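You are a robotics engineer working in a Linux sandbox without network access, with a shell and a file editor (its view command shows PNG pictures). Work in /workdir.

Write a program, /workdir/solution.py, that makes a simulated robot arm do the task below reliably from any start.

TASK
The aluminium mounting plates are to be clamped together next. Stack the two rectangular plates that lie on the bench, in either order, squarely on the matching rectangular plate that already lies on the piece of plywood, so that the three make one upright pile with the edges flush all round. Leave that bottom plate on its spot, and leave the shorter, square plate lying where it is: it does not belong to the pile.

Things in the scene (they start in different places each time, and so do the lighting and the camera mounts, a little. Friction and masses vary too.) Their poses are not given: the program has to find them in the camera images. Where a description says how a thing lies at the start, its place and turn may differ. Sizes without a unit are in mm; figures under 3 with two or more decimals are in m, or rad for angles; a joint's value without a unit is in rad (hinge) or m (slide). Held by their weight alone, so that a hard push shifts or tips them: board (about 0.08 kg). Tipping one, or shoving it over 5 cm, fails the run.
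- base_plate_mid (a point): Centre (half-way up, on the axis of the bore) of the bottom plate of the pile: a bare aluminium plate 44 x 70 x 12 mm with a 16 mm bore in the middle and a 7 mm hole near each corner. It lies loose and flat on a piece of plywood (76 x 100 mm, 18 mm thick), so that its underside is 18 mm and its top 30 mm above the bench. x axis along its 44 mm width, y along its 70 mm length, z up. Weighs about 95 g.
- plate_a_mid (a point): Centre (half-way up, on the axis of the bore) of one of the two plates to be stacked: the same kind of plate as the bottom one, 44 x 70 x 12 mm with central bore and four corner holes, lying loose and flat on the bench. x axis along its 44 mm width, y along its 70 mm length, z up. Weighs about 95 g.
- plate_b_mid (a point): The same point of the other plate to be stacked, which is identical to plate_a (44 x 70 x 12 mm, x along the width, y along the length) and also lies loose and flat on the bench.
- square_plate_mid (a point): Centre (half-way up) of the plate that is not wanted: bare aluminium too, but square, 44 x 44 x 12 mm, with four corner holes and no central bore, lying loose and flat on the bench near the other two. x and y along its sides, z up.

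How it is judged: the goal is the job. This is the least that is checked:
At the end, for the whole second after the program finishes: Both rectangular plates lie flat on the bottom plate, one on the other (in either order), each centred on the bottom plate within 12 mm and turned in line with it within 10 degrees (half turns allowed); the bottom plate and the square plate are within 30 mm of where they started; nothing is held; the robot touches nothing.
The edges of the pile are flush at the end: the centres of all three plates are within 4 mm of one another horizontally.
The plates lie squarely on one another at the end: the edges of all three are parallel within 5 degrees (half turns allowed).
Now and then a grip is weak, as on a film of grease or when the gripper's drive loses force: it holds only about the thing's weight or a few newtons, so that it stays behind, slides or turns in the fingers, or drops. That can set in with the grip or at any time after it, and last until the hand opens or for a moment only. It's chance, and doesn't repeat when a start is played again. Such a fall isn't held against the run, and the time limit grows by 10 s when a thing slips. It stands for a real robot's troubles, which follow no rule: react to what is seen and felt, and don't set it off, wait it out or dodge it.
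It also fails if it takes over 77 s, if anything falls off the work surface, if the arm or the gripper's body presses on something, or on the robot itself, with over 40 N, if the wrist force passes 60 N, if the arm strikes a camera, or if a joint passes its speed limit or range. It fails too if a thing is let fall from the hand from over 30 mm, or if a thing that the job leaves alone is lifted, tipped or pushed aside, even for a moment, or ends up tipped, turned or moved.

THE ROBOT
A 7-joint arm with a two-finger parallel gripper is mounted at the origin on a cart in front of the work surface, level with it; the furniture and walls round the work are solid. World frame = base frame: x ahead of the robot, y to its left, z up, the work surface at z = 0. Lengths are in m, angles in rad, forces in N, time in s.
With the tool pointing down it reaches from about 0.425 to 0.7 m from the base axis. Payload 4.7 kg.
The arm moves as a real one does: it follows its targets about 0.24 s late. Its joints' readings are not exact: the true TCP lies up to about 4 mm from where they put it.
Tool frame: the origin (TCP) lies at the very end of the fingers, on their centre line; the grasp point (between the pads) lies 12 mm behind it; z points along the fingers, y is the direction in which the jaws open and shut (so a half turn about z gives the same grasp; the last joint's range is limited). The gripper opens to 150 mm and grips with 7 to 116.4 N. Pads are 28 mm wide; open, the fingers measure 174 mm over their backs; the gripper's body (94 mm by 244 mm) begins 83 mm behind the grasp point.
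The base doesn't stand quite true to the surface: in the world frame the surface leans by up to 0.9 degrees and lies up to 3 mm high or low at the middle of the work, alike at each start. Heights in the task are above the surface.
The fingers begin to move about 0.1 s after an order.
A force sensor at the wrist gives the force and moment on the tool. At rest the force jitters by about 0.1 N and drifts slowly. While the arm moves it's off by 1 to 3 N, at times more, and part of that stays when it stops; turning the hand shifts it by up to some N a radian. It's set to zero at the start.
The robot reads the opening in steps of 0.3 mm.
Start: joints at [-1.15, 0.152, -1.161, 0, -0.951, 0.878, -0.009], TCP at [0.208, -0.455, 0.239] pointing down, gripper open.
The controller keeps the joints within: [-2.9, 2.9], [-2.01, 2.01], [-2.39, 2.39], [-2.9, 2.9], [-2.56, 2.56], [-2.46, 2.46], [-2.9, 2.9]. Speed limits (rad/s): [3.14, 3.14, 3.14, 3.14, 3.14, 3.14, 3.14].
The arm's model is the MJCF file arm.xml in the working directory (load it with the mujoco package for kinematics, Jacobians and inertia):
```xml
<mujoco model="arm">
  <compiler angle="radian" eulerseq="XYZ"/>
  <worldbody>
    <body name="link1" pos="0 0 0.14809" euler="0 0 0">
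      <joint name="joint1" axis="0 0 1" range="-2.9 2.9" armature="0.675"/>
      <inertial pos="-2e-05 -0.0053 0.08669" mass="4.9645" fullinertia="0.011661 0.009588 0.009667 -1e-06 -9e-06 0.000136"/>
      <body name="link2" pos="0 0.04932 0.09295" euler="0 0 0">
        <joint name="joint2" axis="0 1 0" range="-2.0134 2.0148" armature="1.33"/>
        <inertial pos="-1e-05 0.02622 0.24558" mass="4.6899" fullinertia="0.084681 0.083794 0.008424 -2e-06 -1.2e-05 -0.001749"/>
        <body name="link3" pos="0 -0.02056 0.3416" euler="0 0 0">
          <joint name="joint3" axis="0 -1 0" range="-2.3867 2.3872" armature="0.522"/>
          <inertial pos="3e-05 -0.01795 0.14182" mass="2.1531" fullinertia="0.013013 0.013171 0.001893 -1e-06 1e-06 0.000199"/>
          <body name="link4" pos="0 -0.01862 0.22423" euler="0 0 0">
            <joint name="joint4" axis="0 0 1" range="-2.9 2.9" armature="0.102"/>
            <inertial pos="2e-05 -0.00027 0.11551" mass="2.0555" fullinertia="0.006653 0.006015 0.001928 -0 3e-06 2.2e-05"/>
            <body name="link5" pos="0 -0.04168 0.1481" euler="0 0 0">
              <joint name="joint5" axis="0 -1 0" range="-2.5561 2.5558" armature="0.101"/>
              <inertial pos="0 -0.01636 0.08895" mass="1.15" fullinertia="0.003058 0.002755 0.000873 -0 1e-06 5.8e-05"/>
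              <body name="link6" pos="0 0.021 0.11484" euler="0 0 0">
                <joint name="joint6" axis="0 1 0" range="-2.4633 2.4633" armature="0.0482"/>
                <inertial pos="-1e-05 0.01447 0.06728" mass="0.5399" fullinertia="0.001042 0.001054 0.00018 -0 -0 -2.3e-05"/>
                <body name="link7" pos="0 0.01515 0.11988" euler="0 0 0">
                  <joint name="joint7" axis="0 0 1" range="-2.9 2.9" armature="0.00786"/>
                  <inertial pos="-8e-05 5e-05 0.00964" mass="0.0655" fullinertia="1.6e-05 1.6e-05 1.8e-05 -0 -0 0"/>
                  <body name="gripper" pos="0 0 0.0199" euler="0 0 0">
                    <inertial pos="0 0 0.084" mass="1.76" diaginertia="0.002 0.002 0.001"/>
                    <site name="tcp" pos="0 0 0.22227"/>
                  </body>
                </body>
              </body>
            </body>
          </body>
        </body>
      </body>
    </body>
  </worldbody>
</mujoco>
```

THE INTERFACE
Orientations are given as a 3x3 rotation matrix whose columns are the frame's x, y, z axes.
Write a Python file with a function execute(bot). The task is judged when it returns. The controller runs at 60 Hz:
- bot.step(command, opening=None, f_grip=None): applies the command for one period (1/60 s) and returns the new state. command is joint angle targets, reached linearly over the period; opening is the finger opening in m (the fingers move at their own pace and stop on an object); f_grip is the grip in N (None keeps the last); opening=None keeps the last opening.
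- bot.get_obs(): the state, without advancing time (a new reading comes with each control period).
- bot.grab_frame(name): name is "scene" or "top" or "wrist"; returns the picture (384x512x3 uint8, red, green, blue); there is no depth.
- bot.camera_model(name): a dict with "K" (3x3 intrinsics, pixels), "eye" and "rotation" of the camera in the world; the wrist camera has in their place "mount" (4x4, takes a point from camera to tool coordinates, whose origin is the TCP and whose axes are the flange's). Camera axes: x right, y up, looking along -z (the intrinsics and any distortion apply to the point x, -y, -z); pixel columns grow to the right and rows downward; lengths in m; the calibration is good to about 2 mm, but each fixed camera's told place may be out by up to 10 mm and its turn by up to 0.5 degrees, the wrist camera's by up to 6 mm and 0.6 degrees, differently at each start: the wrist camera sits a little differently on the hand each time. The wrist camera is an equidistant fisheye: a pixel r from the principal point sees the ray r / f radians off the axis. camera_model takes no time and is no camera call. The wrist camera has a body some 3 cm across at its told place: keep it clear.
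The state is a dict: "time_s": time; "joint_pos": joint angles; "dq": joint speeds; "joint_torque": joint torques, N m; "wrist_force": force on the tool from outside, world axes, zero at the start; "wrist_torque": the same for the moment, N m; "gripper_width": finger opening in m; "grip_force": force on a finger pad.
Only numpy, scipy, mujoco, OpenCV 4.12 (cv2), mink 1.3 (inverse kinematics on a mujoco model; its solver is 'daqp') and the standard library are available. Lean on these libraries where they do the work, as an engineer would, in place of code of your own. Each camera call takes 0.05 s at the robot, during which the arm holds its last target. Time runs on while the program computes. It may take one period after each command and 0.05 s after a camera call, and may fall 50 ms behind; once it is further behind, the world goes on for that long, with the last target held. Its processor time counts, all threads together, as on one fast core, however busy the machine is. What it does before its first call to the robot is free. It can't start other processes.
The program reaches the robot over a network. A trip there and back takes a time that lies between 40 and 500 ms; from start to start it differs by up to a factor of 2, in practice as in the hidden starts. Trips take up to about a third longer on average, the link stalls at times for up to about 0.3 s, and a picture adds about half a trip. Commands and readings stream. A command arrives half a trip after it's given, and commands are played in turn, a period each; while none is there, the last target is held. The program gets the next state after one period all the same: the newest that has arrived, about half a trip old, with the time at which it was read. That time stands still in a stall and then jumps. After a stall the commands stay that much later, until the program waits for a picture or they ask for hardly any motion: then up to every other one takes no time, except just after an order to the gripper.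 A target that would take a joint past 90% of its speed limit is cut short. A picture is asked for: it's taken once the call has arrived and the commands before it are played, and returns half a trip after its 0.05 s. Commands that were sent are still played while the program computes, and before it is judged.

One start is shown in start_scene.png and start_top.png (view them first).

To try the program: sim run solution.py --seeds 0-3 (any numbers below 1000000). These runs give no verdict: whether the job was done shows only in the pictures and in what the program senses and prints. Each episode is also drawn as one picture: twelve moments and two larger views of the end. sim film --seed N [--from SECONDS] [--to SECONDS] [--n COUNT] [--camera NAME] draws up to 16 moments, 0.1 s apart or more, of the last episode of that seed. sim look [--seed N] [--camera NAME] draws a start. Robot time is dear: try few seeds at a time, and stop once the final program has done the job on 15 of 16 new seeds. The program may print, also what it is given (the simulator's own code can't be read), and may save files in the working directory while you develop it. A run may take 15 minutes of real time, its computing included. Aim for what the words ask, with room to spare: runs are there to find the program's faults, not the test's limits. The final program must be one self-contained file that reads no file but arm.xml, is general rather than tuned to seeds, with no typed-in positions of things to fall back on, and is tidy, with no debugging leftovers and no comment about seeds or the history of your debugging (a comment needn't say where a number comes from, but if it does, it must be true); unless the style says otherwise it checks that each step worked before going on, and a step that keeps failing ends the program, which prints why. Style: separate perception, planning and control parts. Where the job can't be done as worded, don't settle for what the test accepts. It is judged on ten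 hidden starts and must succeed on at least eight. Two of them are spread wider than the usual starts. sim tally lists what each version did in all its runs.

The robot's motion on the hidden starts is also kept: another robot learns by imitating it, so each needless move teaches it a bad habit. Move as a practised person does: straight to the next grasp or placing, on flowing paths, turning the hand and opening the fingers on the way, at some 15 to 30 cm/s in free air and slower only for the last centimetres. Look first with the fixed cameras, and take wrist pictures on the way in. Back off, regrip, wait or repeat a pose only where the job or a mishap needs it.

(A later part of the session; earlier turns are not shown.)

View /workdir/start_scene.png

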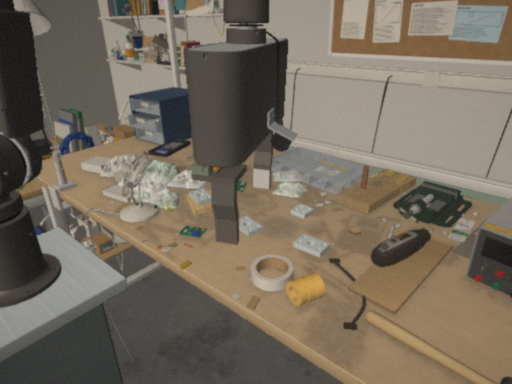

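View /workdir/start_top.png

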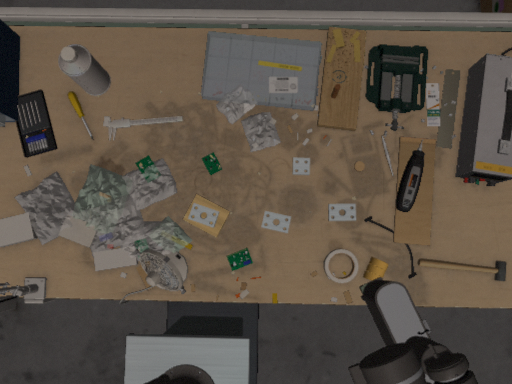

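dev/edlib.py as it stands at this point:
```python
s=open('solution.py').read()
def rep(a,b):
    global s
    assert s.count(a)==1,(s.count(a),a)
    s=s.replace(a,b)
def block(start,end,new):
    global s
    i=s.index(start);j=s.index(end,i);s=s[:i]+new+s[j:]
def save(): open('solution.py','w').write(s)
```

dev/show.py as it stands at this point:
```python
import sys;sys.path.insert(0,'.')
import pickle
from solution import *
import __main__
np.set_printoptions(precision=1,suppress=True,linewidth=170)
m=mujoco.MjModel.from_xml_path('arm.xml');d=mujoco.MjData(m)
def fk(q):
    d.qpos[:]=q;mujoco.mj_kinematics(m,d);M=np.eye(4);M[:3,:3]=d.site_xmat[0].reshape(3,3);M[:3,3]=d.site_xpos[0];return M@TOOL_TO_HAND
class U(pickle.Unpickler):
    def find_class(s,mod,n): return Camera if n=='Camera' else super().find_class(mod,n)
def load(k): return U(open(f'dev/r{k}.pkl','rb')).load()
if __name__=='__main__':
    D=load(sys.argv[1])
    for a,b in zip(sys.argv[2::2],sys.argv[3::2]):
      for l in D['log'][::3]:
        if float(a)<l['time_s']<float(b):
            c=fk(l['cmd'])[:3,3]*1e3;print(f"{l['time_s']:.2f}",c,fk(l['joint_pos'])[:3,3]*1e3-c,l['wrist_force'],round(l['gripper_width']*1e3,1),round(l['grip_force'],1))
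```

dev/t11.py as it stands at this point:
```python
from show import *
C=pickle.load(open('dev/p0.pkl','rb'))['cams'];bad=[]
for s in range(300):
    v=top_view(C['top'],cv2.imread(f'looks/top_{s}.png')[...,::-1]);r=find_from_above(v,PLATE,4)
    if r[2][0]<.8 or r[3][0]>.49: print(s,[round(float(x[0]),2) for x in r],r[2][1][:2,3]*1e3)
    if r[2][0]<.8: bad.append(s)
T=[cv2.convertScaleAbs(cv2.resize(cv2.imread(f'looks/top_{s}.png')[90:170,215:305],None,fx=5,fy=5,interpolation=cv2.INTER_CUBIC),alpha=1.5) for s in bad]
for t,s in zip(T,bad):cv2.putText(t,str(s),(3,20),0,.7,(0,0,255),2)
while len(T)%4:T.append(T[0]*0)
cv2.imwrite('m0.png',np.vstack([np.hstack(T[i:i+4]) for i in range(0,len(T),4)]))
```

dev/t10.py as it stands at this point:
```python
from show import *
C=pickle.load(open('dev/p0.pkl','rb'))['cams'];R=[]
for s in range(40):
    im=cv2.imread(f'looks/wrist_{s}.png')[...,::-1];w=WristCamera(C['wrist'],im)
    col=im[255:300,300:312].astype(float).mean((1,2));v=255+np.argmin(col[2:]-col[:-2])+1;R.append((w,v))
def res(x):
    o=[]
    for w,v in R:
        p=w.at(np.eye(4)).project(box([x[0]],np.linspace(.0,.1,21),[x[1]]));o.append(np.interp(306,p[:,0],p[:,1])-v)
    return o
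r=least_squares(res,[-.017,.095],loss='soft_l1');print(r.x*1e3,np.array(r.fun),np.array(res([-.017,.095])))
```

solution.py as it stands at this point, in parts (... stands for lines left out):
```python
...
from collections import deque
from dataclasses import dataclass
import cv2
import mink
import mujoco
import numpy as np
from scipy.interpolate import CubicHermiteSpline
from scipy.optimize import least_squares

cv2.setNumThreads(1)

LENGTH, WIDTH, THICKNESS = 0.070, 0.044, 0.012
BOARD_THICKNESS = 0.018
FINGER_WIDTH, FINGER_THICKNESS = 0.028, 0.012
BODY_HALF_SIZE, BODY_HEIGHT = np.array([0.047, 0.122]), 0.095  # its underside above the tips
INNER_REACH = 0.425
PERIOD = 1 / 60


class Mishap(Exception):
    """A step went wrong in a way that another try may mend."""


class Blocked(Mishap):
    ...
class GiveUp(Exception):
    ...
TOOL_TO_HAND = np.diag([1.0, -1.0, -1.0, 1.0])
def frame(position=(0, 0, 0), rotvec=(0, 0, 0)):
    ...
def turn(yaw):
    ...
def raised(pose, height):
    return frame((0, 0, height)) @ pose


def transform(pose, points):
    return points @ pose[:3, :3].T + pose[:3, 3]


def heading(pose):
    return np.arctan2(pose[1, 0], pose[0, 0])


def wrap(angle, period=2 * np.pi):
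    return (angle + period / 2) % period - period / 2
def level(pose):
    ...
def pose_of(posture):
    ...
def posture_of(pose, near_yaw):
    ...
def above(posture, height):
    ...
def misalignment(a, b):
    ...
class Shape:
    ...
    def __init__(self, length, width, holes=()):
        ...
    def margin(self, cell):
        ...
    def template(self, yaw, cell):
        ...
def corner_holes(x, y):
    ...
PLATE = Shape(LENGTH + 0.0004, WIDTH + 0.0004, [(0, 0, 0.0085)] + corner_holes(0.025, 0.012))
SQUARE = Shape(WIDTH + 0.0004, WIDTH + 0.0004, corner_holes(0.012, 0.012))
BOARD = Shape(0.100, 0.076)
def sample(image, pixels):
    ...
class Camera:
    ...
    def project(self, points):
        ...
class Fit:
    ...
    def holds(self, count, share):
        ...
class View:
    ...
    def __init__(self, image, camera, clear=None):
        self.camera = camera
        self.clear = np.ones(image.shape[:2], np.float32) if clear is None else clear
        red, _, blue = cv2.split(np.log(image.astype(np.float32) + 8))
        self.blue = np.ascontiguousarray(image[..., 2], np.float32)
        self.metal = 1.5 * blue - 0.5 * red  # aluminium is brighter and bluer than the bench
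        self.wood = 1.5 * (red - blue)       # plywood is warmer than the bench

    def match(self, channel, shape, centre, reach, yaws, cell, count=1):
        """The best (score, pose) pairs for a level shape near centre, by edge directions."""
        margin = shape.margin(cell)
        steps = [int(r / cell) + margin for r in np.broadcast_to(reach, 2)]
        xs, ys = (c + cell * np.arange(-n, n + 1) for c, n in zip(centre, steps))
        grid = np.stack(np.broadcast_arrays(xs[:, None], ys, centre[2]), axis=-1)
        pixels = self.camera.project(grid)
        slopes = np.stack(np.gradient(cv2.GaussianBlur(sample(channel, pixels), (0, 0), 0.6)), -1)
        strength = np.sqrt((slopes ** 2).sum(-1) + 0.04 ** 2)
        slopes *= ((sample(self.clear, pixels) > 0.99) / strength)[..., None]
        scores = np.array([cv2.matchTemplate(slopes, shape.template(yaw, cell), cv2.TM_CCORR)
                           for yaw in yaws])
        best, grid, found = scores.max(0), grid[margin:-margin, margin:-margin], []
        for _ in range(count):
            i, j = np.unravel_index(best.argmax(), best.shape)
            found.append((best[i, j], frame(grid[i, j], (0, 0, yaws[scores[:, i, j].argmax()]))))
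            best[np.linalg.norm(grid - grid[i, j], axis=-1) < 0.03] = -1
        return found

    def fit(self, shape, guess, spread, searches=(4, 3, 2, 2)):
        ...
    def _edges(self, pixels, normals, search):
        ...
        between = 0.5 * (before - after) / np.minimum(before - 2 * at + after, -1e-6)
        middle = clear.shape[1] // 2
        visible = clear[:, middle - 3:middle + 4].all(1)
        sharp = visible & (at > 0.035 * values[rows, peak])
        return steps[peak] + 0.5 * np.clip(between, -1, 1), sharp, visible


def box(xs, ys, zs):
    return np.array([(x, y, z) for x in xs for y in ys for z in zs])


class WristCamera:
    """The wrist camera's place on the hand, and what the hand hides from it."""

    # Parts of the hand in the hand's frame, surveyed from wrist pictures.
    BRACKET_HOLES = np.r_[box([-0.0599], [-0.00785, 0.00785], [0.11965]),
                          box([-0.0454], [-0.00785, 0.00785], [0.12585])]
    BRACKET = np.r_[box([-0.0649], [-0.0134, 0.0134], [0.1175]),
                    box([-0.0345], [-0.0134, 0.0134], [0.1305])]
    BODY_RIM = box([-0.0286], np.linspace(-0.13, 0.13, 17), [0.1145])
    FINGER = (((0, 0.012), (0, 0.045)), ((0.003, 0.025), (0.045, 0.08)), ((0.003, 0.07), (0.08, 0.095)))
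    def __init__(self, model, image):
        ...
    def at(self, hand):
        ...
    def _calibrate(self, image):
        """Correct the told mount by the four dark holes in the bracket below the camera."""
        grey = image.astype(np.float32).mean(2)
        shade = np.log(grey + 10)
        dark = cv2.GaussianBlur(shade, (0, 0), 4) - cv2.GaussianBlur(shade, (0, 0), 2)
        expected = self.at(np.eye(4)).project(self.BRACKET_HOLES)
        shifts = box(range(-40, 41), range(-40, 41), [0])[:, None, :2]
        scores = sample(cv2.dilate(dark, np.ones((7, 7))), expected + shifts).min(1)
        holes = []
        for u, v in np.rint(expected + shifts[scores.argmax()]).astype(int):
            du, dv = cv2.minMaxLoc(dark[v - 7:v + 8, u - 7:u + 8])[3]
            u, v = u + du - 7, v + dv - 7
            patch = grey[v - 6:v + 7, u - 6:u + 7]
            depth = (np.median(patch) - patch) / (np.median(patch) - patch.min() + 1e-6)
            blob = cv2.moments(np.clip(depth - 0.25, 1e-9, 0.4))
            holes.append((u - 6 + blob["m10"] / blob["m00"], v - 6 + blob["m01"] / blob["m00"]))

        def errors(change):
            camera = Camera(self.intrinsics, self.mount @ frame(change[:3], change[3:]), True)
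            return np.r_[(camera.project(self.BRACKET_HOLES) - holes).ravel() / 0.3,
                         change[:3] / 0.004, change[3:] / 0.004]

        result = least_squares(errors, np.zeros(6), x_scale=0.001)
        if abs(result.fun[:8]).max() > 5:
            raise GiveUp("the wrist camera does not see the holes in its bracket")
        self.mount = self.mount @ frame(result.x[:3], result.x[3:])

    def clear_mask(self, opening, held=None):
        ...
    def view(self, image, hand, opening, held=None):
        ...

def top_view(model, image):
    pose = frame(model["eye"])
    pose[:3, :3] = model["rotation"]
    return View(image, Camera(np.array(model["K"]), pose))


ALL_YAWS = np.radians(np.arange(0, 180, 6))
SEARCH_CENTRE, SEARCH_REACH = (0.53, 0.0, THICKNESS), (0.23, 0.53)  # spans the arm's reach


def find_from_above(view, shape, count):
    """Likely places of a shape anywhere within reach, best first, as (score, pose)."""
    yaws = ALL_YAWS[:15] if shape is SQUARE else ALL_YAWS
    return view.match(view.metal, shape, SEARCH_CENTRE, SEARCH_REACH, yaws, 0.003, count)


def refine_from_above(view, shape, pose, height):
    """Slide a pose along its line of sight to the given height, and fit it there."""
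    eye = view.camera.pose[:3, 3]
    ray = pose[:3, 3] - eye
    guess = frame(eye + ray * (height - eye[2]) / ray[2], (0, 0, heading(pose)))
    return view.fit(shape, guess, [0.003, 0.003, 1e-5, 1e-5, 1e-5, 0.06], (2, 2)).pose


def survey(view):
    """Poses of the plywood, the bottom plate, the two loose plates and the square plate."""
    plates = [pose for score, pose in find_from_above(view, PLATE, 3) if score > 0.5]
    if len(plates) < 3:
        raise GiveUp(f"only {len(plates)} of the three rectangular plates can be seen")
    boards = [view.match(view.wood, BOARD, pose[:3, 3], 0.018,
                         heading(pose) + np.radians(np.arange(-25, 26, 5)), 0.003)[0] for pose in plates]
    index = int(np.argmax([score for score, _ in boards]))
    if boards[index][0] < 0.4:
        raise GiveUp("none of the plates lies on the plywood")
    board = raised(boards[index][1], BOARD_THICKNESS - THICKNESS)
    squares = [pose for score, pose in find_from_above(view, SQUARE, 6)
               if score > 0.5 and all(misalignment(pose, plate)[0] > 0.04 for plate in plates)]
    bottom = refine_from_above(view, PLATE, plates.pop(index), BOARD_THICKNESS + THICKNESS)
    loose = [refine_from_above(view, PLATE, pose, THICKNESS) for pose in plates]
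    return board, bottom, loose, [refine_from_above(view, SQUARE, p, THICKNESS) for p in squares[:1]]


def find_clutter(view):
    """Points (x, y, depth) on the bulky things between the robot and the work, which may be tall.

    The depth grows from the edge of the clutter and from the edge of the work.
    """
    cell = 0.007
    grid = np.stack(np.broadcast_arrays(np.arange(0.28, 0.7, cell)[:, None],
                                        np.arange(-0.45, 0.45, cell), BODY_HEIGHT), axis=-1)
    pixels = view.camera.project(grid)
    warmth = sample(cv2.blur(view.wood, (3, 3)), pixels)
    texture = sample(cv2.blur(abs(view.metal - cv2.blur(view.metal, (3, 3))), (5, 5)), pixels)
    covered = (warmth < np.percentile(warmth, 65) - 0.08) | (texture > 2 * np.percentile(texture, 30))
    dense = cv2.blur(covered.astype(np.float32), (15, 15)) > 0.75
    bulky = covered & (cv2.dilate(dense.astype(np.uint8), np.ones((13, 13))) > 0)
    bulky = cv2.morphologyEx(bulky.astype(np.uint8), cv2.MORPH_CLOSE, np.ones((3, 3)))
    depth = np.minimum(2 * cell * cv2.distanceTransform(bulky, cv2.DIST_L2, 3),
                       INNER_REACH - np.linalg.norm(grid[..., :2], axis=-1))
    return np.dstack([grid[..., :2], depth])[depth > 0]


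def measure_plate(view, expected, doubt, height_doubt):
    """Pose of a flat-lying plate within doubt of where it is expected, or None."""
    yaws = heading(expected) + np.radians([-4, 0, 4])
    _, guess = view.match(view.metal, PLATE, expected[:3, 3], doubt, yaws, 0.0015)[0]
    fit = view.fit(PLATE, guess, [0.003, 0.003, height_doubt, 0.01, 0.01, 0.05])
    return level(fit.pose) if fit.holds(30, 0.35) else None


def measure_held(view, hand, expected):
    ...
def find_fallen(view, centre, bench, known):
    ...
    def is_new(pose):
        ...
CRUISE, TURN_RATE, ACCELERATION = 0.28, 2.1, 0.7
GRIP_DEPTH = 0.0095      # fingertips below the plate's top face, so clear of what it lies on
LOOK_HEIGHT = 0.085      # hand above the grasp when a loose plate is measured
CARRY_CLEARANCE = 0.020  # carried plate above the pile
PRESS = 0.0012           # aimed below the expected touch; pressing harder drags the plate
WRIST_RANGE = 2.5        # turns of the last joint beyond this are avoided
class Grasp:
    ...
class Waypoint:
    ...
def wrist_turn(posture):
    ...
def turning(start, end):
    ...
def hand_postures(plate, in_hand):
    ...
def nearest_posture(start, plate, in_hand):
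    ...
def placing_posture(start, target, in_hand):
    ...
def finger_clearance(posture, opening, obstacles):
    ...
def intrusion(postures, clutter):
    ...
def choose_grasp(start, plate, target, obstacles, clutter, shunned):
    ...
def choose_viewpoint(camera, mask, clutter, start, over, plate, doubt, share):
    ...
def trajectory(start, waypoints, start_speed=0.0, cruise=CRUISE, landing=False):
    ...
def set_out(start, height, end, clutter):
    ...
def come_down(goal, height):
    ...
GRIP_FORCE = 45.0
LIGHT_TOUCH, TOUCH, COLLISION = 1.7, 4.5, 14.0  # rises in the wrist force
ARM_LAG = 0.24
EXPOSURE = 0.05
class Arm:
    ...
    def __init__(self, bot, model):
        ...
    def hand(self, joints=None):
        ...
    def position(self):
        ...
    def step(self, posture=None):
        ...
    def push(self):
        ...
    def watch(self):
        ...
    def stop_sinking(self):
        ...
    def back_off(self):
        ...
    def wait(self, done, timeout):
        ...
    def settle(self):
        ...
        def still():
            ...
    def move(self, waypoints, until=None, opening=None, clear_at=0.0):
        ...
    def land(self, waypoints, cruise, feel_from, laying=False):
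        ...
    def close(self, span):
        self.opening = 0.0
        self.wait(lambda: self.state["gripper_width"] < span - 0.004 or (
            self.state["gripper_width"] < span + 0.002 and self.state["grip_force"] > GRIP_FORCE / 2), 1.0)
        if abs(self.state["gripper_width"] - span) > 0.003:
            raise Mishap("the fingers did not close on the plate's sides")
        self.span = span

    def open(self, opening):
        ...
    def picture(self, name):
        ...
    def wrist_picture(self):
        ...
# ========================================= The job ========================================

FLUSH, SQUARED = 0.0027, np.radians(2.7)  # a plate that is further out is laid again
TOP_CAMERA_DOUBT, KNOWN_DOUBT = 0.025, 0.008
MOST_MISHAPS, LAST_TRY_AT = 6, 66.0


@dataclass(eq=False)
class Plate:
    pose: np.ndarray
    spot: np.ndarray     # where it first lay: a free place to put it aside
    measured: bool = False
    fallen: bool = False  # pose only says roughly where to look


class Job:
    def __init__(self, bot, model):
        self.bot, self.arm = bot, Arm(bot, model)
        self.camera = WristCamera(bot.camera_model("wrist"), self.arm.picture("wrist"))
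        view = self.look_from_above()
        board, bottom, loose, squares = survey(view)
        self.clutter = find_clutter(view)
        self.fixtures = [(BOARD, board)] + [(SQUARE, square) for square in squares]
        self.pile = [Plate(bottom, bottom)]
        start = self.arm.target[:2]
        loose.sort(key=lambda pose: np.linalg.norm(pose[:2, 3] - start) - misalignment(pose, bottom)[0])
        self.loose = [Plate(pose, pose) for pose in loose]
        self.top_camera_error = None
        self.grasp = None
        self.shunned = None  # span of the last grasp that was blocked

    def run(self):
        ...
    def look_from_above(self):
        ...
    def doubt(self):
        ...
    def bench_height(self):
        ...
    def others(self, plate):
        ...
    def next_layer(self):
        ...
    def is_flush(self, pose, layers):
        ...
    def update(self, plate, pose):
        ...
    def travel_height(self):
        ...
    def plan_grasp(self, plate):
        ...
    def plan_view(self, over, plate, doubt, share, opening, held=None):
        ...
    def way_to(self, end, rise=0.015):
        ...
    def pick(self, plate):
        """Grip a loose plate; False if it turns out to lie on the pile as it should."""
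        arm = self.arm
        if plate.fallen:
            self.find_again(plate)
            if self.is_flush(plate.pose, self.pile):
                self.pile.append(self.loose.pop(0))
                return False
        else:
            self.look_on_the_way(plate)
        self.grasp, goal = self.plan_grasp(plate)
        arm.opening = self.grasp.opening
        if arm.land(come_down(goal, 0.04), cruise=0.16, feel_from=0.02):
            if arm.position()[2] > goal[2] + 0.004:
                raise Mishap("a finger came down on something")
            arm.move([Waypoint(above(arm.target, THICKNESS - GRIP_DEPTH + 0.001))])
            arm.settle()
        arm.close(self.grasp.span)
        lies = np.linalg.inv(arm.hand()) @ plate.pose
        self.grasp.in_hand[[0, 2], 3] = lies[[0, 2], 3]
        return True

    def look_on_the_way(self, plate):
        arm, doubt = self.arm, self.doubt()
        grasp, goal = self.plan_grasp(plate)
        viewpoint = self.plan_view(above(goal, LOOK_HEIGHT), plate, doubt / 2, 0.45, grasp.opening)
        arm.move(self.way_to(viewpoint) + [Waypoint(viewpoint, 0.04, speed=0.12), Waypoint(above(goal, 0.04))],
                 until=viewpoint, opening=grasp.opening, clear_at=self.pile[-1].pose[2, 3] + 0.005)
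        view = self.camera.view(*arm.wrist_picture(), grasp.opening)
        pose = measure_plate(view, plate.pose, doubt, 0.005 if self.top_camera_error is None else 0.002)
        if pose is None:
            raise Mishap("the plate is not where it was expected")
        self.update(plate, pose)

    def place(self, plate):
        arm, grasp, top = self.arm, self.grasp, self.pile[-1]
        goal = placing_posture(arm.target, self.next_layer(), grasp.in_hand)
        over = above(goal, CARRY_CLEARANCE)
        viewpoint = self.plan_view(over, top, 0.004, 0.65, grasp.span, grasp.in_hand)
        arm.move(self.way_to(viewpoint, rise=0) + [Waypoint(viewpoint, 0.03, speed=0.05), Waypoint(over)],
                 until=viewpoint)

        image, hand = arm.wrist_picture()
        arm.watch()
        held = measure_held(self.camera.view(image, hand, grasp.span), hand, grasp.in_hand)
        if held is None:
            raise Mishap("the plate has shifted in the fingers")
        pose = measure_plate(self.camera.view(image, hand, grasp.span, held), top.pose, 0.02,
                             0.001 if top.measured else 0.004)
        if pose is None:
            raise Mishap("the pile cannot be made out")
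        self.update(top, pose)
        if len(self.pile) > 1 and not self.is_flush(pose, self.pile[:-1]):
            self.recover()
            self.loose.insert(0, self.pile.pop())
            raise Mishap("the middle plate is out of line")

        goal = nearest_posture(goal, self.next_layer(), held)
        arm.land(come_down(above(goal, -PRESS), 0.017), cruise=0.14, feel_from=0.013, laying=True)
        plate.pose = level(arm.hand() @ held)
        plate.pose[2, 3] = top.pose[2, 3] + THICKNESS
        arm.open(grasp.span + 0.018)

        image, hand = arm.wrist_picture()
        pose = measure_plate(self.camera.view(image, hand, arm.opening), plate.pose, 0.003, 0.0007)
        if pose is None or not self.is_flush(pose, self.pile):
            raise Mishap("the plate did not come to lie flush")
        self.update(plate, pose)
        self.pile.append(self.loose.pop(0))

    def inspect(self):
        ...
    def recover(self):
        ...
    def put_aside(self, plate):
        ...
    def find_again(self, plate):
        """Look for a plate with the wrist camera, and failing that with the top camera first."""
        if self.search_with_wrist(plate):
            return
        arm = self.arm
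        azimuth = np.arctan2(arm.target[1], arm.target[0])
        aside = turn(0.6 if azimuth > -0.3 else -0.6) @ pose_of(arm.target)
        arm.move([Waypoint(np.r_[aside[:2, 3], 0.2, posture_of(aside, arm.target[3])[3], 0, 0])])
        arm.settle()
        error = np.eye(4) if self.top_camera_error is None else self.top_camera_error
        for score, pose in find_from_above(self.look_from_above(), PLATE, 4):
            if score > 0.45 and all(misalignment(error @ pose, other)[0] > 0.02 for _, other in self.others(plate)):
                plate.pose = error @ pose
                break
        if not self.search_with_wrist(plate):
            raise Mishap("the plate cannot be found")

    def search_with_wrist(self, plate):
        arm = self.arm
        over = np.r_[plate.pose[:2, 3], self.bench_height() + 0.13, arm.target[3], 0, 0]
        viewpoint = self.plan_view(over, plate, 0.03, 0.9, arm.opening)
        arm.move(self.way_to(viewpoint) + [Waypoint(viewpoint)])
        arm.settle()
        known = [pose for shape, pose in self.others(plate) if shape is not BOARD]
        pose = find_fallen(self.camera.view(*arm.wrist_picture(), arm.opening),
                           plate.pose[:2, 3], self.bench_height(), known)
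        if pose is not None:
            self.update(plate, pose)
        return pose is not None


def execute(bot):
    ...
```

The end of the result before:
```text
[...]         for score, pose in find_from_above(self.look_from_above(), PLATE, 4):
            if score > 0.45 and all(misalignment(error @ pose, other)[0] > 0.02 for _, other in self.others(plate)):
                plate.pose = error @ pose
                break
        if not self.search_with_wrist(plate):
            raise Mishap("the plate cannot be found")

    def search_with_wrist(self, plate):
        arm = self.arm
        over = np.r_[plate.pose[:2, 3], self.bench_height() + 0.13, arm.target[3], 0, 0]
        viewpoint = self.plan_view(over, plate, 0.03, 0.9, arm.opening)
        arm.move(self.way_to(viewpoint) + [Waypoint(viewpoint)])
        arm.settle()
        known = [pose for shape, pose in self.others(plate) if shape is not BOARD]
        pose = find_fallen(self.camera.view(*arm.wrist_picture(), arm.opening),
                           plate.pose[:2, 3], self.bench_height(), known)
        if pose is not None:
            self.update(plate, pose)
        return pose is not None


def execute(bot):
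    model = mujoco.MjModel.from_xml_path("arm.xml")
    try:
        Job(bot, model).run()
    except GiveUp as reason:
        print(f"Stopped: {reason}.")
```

```bash
cd /workdir; cat > dev/ed7.py <<'E'
from edlib import *
rep("INNER_REACH = 0.425\n","INNER_REACH, OUTER_REACH = 0.425, 0.7\n")
rep('''        red, _, blue = cv2.split(np.log(image.astype(np.float32) + 8))
''','''        self.colour = np.log(image.astype(np.float32) + 8)
        red, _, blue = cv2.split(self.colour)
''')
rep('''    def match(self, channel''','''    def likeness(self, plates):
        """How near each pixel's colour is to that of the given plates, from 0 to 1."""
        colour = cv2.GaussianBlur(self.colour, (0, 0), 0.5)
        bare = box([-0.017, 0.017], [-0.004, 0, 0.004], [0])
        pixels = self.camera.project(np.array([transform(plate, bare) for plate in plates]))
        change = colour - np.median(sample(colour, pixels), axis=(0, 1))
        shade = change.mean(2)
        tint = np.linalg.norm(change - shade[..., None], axis=2)
        return np.exp(-(tint / 0.07) ** 2 - (shade / 0.3) ** 2)

    def match(self, channel''')
rep('''def box(xs, ys, zs):
    return np.array([(x, y, z) for x in xs for y in ys for z in zs])


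''','')
rep('''def heading(''','''def box(xs, ys, zs):
    return np.array([(x, y, z) for x in xs for y in ys for z in zs])


def heading(''')
rep('''        if abs(result.fun[:8]).max() > 5:
            raise GiveUp("the wrist camera does not see the holes in its bracket")
        self.mount = self.mount @ frame(result.x[:3], result.x[3:])
''','''        if abs(result.fun[:8]).max() < 5:
            self.mount = self.mount @ frame(result.x[:3], result.x[3:])
        else:
            print("The bracket's holes were not found: the told camera mount is used.")
''')
rep("box(range(-40, 41), range(-40, 41), [0])","box(range(-48, 49, 2), range(-48, 49, 2), [0])")
block("ALL_YAWS = ","def refine_from_above",'''ALL_YAWS = np.radians(np.arange(0, 180, 6))
PLAINLY_SEEN, PARTLY_SEEN = 0.8, 0.45  # match scores


def find_from_above(view, channel, shape):
    """Likely places of a shape in and about the arm's reach, best first, as (score, pose)."""
    yaws = ALL_YAWS[:15] if shape is SQUARE else ALL_YAWS
    found = view.match(channel, shape, (0.53, 0, THICKNESS), (0.23, 0.55), yaws, 0.003, count=10)
    return [(score, pose) for score, pose in found if score > PARTLY_SEEN
            and INNER_REACH - 0.06 < np.linalg.norm(pose[:2, 3]) < OUTER_REACH + 0.08]


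def apart_from(found, poses):
    return [(score, pose) for score, pose in found
            if all(misalignment(pose, other)[0] > WIDTH for other in poses)]


''')
block("def survey(","def find_clutter",'''@dataclass(eq=False)
class Plate:
    pose: np.ndarray
    spot: np.ndarray        # where it first lay: a free place to put it aside
    covered: bool = False   # partly hidden by litter
    measured: bool = False  # by the wrist camera
    fallen: bool = False    # the pose only says roughly where to look


def survey(view):
    """The bottom plate, the two loose plates, and the (shape, pose) of the things to leave alone."""
    plates = [pose for score, pose in find_from_above(view, view.metal, PLATE)[:3] if score > PLAINLY_SEEN]
    squares = apart_from(find_from_above(view, view.metal, SQUARE), plates)[:1]
    plain = len(plates)
    if 0 < plain < 3:
        taken = plates + [pose for score, pose in squares if score > PLAINLY_SEEN]
        hidden = apart_from(find_from_above(view, view.likeness(plates), PLATE), taken)
        plates += [pose for _, pose in hidden[:3 - plain]]
    if len(plates) < 3:
        raise GiveUp(f"only {len(plates)} of the three rectangular plates can be seen")

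    boards = [view.match(view.wood, BOARD, pose[:3, 3], 0.018,
                         heading(pose) + np.radians(np.arange(-25, 26, 5)), 0.003)[0] for pose in plates]
    bottom = int(np.argmax([score for score, _ in boards]))
    if boards[bottom][0] < PARTLY_SEEN:
        raise GiveUp("none of the plates lies on the plywood")
    fixtures = [(BOARD, raised(boards[bottom][1], BOARD_THICKNESS - THICKNESS))]
    fixtures += [(SQUARE, refine_from_above(view, SQUARE, pose, THICKNESS))
                 for _, pose in apart_from(squares, plates)]
    found = []
    for index, pose in enumerate(plates):
        pose = refine_from_above(view, PLATE, pose, THICKNESS + BOARD_THICKNESS * (index == bottom))
        found.append(Plate(pose, pose, covered=index >= plain))
    return found.pop(bottom), found, fixtures


''')
block("@dataclass(eq=False)\nclass Plate:\n    pose: np.ndarray\n    spot: np.ndarray     #","class Job:","")
rep("    yaws = heading(expected) + np.radians([-4, 0, 4])\n","    turns = int(np.ceil(doubt / 0.007))\n    yaws = heading(expected) + np.radians(4) * np.arange(-turns, turns + 1)\n")
block("        board, bottom, loose, squares = survey","        self.top_camera_error = None",'''        bottom, loose, self.fixtures = survey(view)
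        self.clutter = find_clutter(view)
        self.pile = [bottom]
        # A covered plate comes last, when the top camera's error is known; else the shorter way wins.
        start = self.arm.hand()
        self.loose = sorted(loose, key=lambda plate: (
            plate.covered, misalignment(plate.pose, start)[0] - misalignment(plate.pose, bottom.pose)[0]))
''')
block("        self.wait(lambda: self.state[\"gripper_width\"] < span - 0.004 or","        if abs(self.state[\"gripper_width\"] - span)",'''        self.wait(lambda: self.state["gripper_width"] < span + (0.001 if self.state["grip_force"] else -0.004), 1.0)
''')
rep('raise Mishap("a finger came down on something")','raise Blocked("a finger came down on something")')
rep('''        if pose is None:
            raise Mishap("the plate is not where it was expected")
        self.update(plate, pose)
''','''        if pose is not None:
            self.update(plate, pose)
        elif not plate.covered or self.top_camera_error is None:
            raise Mishap("the plate is not where it was expected")
''')
block("        for score, pose in find_from_above(self.look_from_above()","        if not self.search_with_wrist(plate):\n            raise",'''        view = self.look_from_above()
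        found = [(score, error @ pose) for score, pose in find_from_above(view, view.metal, PLATE)]
        for _, pose in apart_from(found, [pose for shape, pose in self.others(plate) if shape is not BOARD])[:1]:
            plate.pose = pose
''')
save()
E
PYTHONPATH=dev python dev/ed7.py
cat > dev/t13.py <<'E'
from show import *
C=pickle.load(open('dev/p0.pkl','rb'))['cams']
for s in range(300):
    try:b,l,f=survey(top_view(C['top'],cv2.imread(f'looks/top_{s}.png')[...,::-1]))
    except GiveUp as e: print(s,e);continue
    if b.covered or any(p.covered for p in l) or len(f)<2: print(s,b.covered,[(p.pose[:2,3]*1e3,round(np.degrees(heading(p.pose)))) for p in l if p.covered],len(f))
for s in range(40): WristCamera(C['wrist'],cv2.imread(f'looks/wrist_{s}.png')[...,::-1])
E
python dev/t13.py
cat > dev/fault.py <<'E'

_F={'n':0,'left':0}
def FAULT(s,op,f):
    j=getattr(s,'job',None)
    if j is None: return op,f
    a=j.arm
    if _F['left']>0:
        _F['left']-=1; return _F['w'],f
    if a.span and _F['n']<len(PLAN) and len(j.pile)>=PLAN[_F['n']][0]:
        kind,x=PLAN[_F['n']][1:]
        d=np.linalg.norm(a.position()[:2]-j.pile[0].pose[:2,3]); z=a.target[2]-j.bench_height()
        if (kind=='lift' and z>x) or (kind=='near' and d<x and z>.03):
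            _F.update(n=_F['n']+1,left=12,w=a.span+.003); print(f"   {a.state['time_s']:.1f} INJECT",kind,x); return _F['w'],f
    return op,f
E
mk(){ (cat solution.py; echo "PLAN=$1"; cat dev/fault.py dev/tail.py) > devrun.py; }
mk "[(1,'lift',.004),(1,'near',.2),(2,'near',.045)]"; sim run devrun.py --seeds 10
mk "[(1,'near',.085),(2,'near',.075)]"; sim run devrun.py --seeds 12
cat solution.py dev/tail.py > devrun.py; sim run devrun.py --seeds 16
```

```text
9 False [(array([ 686.2, -207.4]), 101)] 2
16 False [(array([ 703.4, -171.1]), 125)] 2
55 False [(array([ 688. , -181.9]), 125)] 2
124 False [(array([ 668.4, -217.5]), 149)] 2
126 False [(array([ 659.3, -133.1]), -1)] 2
138 False [(array([ 673. , -176.9]), 119)] 2
168 False [(array([ 697.5, -203.8]), 49)] 2
206 False [(array([ 668.3, -180.2]), 18)] 2
244 False [(array([ 672.9, -186.1]), 16)] 2
253 False [(array([ 667.3, -168.4]), 29)] 2
261 False [(array([ 675.2, -199.7]), 51)] 2
286 False [(array([ 678., -186.]), 149)] 2
293 False [(array([ 655.5, -176.3]), 167)] 2
seed 10: ran (35.68 s, 1.32 s of it while the program computed)
  peaks (forces smoothed over 0.04 s; joint_speed as a share of its limit): {'wrist_N': 23.74, 'joint_speed': 0.43}
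  printed:
       mount [-82.   24.7 206.5] [ -78.8  -22.2 -202.4] [297.3 256.3 189.5]
       1.9 measure_plate [ 458.5 -400.3   18.1] d=[ 4.8 -4.7  6.1] -0.0 152 152
       3.3 land False [-2.1 -2.7  2.9]
       3.7 INJECT lift 0.004
    4.1 s: the plate slipped out of the fingers
       find_fallen (array([ 458.9, -397.7,   19.1]), np.float64(0.13815307282437325))
       7.5 land False [-0.4 -0.6  1.8]
       9.2 INJECT near 0.2
    9.7 s: the plate slipped out of the fingers
       find_fallen (array([ 496.1, -222.5,   18.7]), np.float64(0.17375244485016947))
       13.1 land True [ 0.3 -0.5  7.2]
    13.1 s: a finger came down on something
    14.1 s: the hand ran into something
       find_fallen (array([ 497.2, -222.6,   19.4]), np.float64(0.45928337861179175))
       18.0 land True [ 0.4 -1.   5.6]
    18.0 s: a finger came down on something
       find_fallen (array([ 498.9, -224.3,   18.2]), np.float64(0.2457069198789007))
       22.2 land False [0.3 0.1 2.3]
       24.2 measure_held [12.1 -0.9  8.5] d=[ 0.1 -0.9 -0.5] -0.3 38 38
       24.2 measure_plate [527.1 -73.   35.1] d=[-3.9  3.3 -1. ] -0.1 140 140
       25.4 land True [-0.1  0.   1. ]
       25.7 measure_plate [527.3 -73.1  46.8] d=[ 0.3 -0.2 -0.3] -0.2 61 61
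       27.0 measure_plate [ 435.9 -205.8   18.3] d=[-6.   6.1  0.2] -5.1 51 51
       28.1 land False [0.2 0.  1.8]
       29.9 measure_held [ 1.3 -0.9  8.5] d=[ 1.3 -0.9 -0.7] 0.2 43 52
       29.9 measure_plate [527.2 -73.2  48.3] d=[-0.1 -0.1  1.4] 0.0 142 148
       30.0 INJECT near 0.045
    30.4 s: the plate slipped out of the fingers
    GIVEUP 6 tries failed, the last because the plate slipped out of the fingers
       done at 31.3083
       TOPCHECK [0.8 1. ] 2.0 square [np.float64(0.018495580627303033)]
       id 3202
seed 10 drawn, picture: /workdir/pics/film_16_10.png
1 run
seed 12: ran (61.87 s, 1.82 s of it while the program computed)
  peaks (forces smoothed over 0.04 s; joint_speed as a share of its limit): {'wrist_N': 7.43, 'joint_speed': 0.47}
  printed:
       mount [-76.7  21.2 199.8] [ -78.8  -22.2 -202.4] [297.3 256.3 189.5]
       2.4 measure_plate [ 525.9 -383.5   17.4] d=[ 3.8 -6.5  5.4] -0.2 186 186
       3.7 land False [-0.6 -3.1  3.8]
       6.4 INJECT near 0.085
       6.6 measure_held [-0.1 -1.1  8.3] d=[ 0.1 -1.1 -0.6] 0.1 48 48
       6.6 measure_plate [547.1  -3.8  33.3] d=[-4.6  2.  -2.1] -0.1 171 171
    7.0 s: the plate slipped out of the fingers
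       find_fallen (array([539.6, -83.8,  20.8]), np.float64(14.32418401347834))
       10.7 land False [ 1.4 -0.8  3. ]
    11.5 s: the plate slipped out of the fingers
       find_fallen (array([535.5, -82.8,  21.7]), np.float64(14.245802300130395))
       15.1 land False [ 1.5 -2.   3.4]
       16.5 measure_held [-0.1 -1.2  9.1] d=[ 1.5 -1.2  0.5] 0.0 40 46
       16.5 measure_plate [546.9  -1.9  33.5] d=[-0.1  1.9  0.1] -0.2 107 108
       18.4 land True [-0.   0.1 -1.5]
       18.7 measure_plate [547.3  -0.5  44.9] d=[ 0.4  1.3 -0.5] 0.0 68 70
       20.6 measure_plate [ 547.1 -235.2   14.4] d=[-2.   1.6 -3. ] -0.0 142 142
       21.9 land False [-0.3 -1.1  2.3]
    22.7 s: the plate slipped out of the fingers
       find_fallen (array([ 546.5, -229.7,   16.2]), np.float64(0.32403543131709633))
       26.3 land False [ 0.6 -0.2  2.5]
       28.8 measure_held [-0.1 -1.1  8.5] d=[-0.3 -1.1 -0.6] 0.1 48 48
       28.8 measure_plate [547.6  -0.4  45.1] d=[0.3 0.1 0.1] 0.0 143 166
       28.8 INJECT near 0.075
    29.3 s: the plate slipped out of the fingers
       find_fallen (array([536.1, -87.9,  15.1]), np.float64(0.05334944809810216))
       32.9 land False [0. 0. 2.]
       34.5 measure_held [ 0.9 -1.1  8.7] d=[ 0.8 -1.1 -0.5] 0.1 44 46
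       34.5 measure_plate [548.1   3.8  45.7] d=[0.6 4.2 0.6] -3.9 98 130
       38.8 land True [ 0.  -0.2 -1.4]
    39.0 s: the middle plate is out of line
       find_fallen (array([549.6,   4.3,  46.8]), np.float64(0.08042648849481113))
       43.8 land False [-0.1  0.2  2.3]
       45.2 measure_held [ 0.4 -1.1  8.1] d=[ 0.4 -1.1 -1.1] -0.1 46 49
       45.2 measure_plate [547.2  -1.6  33.7] d=[0.3 0.3 0.3] 0.1 100 100
       46.4 land True [-0.1 -1.7  1.2]
       46.8 measure_plate [547.5  -3.3  45.2] d=[ 0.4 -0.  -0.5] 0.1 70 70
       find_fallen (array([ 546.3, -235.8,   15.6]), np.float64(0.044465630201530555))
       51.5 land False [ 0.1 -0.1  2.4]
       54.1 measure_held [-2.2 -1.1  8.9] d=[-2.3 -1.1 -0.3] -0.0 50 50
       54.1 measure_plate [547.7  -3.3  45.3] d=[ 0.2 -0.1  0.1] -0.1 153 154
       55.7 land True [ 0.1 -0.1  0.6]
       56.0 measure_plate [547.7  -1.6  56.7] d=[ 0.4  0.1 -0.6] 0.1 74 74
       57.4 measure_plate [547.4  -1.2  56.4] d=[-0.2  0.4 -0.3] 0.2 138 153
    Stacked: centres within 2.2 mm, edges within 0.5 degrees.
       done at 57.4417
       TOPCHECK [0.7 2. ] -0.1 square [np.float64(0.01030045898884169)]
       id 6124
seed 12 drawn, picture: /workdir/pics/film_17_12.png
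1 run
seed 16: ran (19.47 s, 0.51 s of it while the program computed)
  peaks (forces smoothed over 0.04 s; joint_speed as a share of its limit): {'wrist_N': 9.17, 'joint_speed': 0.38}
  printed:
       mount [-81.6  22.2 200.7] [ -78.8  -22.2 -202.4] [297.3 256.3 189.5]
       2.3 measure_plate [ 404.4 -174.6   15.9] d=[10.5  8.1  3.9] -0.6 186 186
       4.0 land False [-0.2 -0.4  2. ]
       6.0 measure_held [ 1.3 -0.2  9.1] d=[ 1.2 -0.2 -0.2] -0.2 52 53
       6.0 measure_plate [ 577.  -151.6   31.6] d=[-1.5  0.6 -2.3] -0.2 105 110
       7.9 land True [ 0.8 -0.3  1.5]
       8.3 measure_plate [ 577.4 -152.1   43.5] d=[-0.4 -0.1 -0.1] -1.7 47 79
       9.4 measure_plate None 30 128
       10.6 land False [ 1.8 -0.5  4.3]
       12.6 measure_held [ 1.3 -0.2  7.2] d=[ 1.8 -0.2 -1.6] 0.1 52 54
       12.6 measure_plate [ 577.7 -151.8   43.8] d=[0.3 0.3 0.3] 2.3 99 101
       13.7 land True [-0.5  0.1  2.7]
       14.0 measure_plate [ 577.3 -151.    55.7] d=[ 0.8  0.5 -0.1] -0.0 70 77
       15.2 measure_plate [ 576.2 -150.4   56.2] d=[-1.1  0.5  0.5] 0.1 137 155
    Stacked: centres within 2.0 mm, edges within 0.6 degrees.
       done at 15.2083
       TOPCHECK [0.  0.3] -0.1 square [np.float64(0.041900059687532305)]
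       id 2039
seed 16 drawn, picture: /workdir/pics/film_18_16.png
1 run
```

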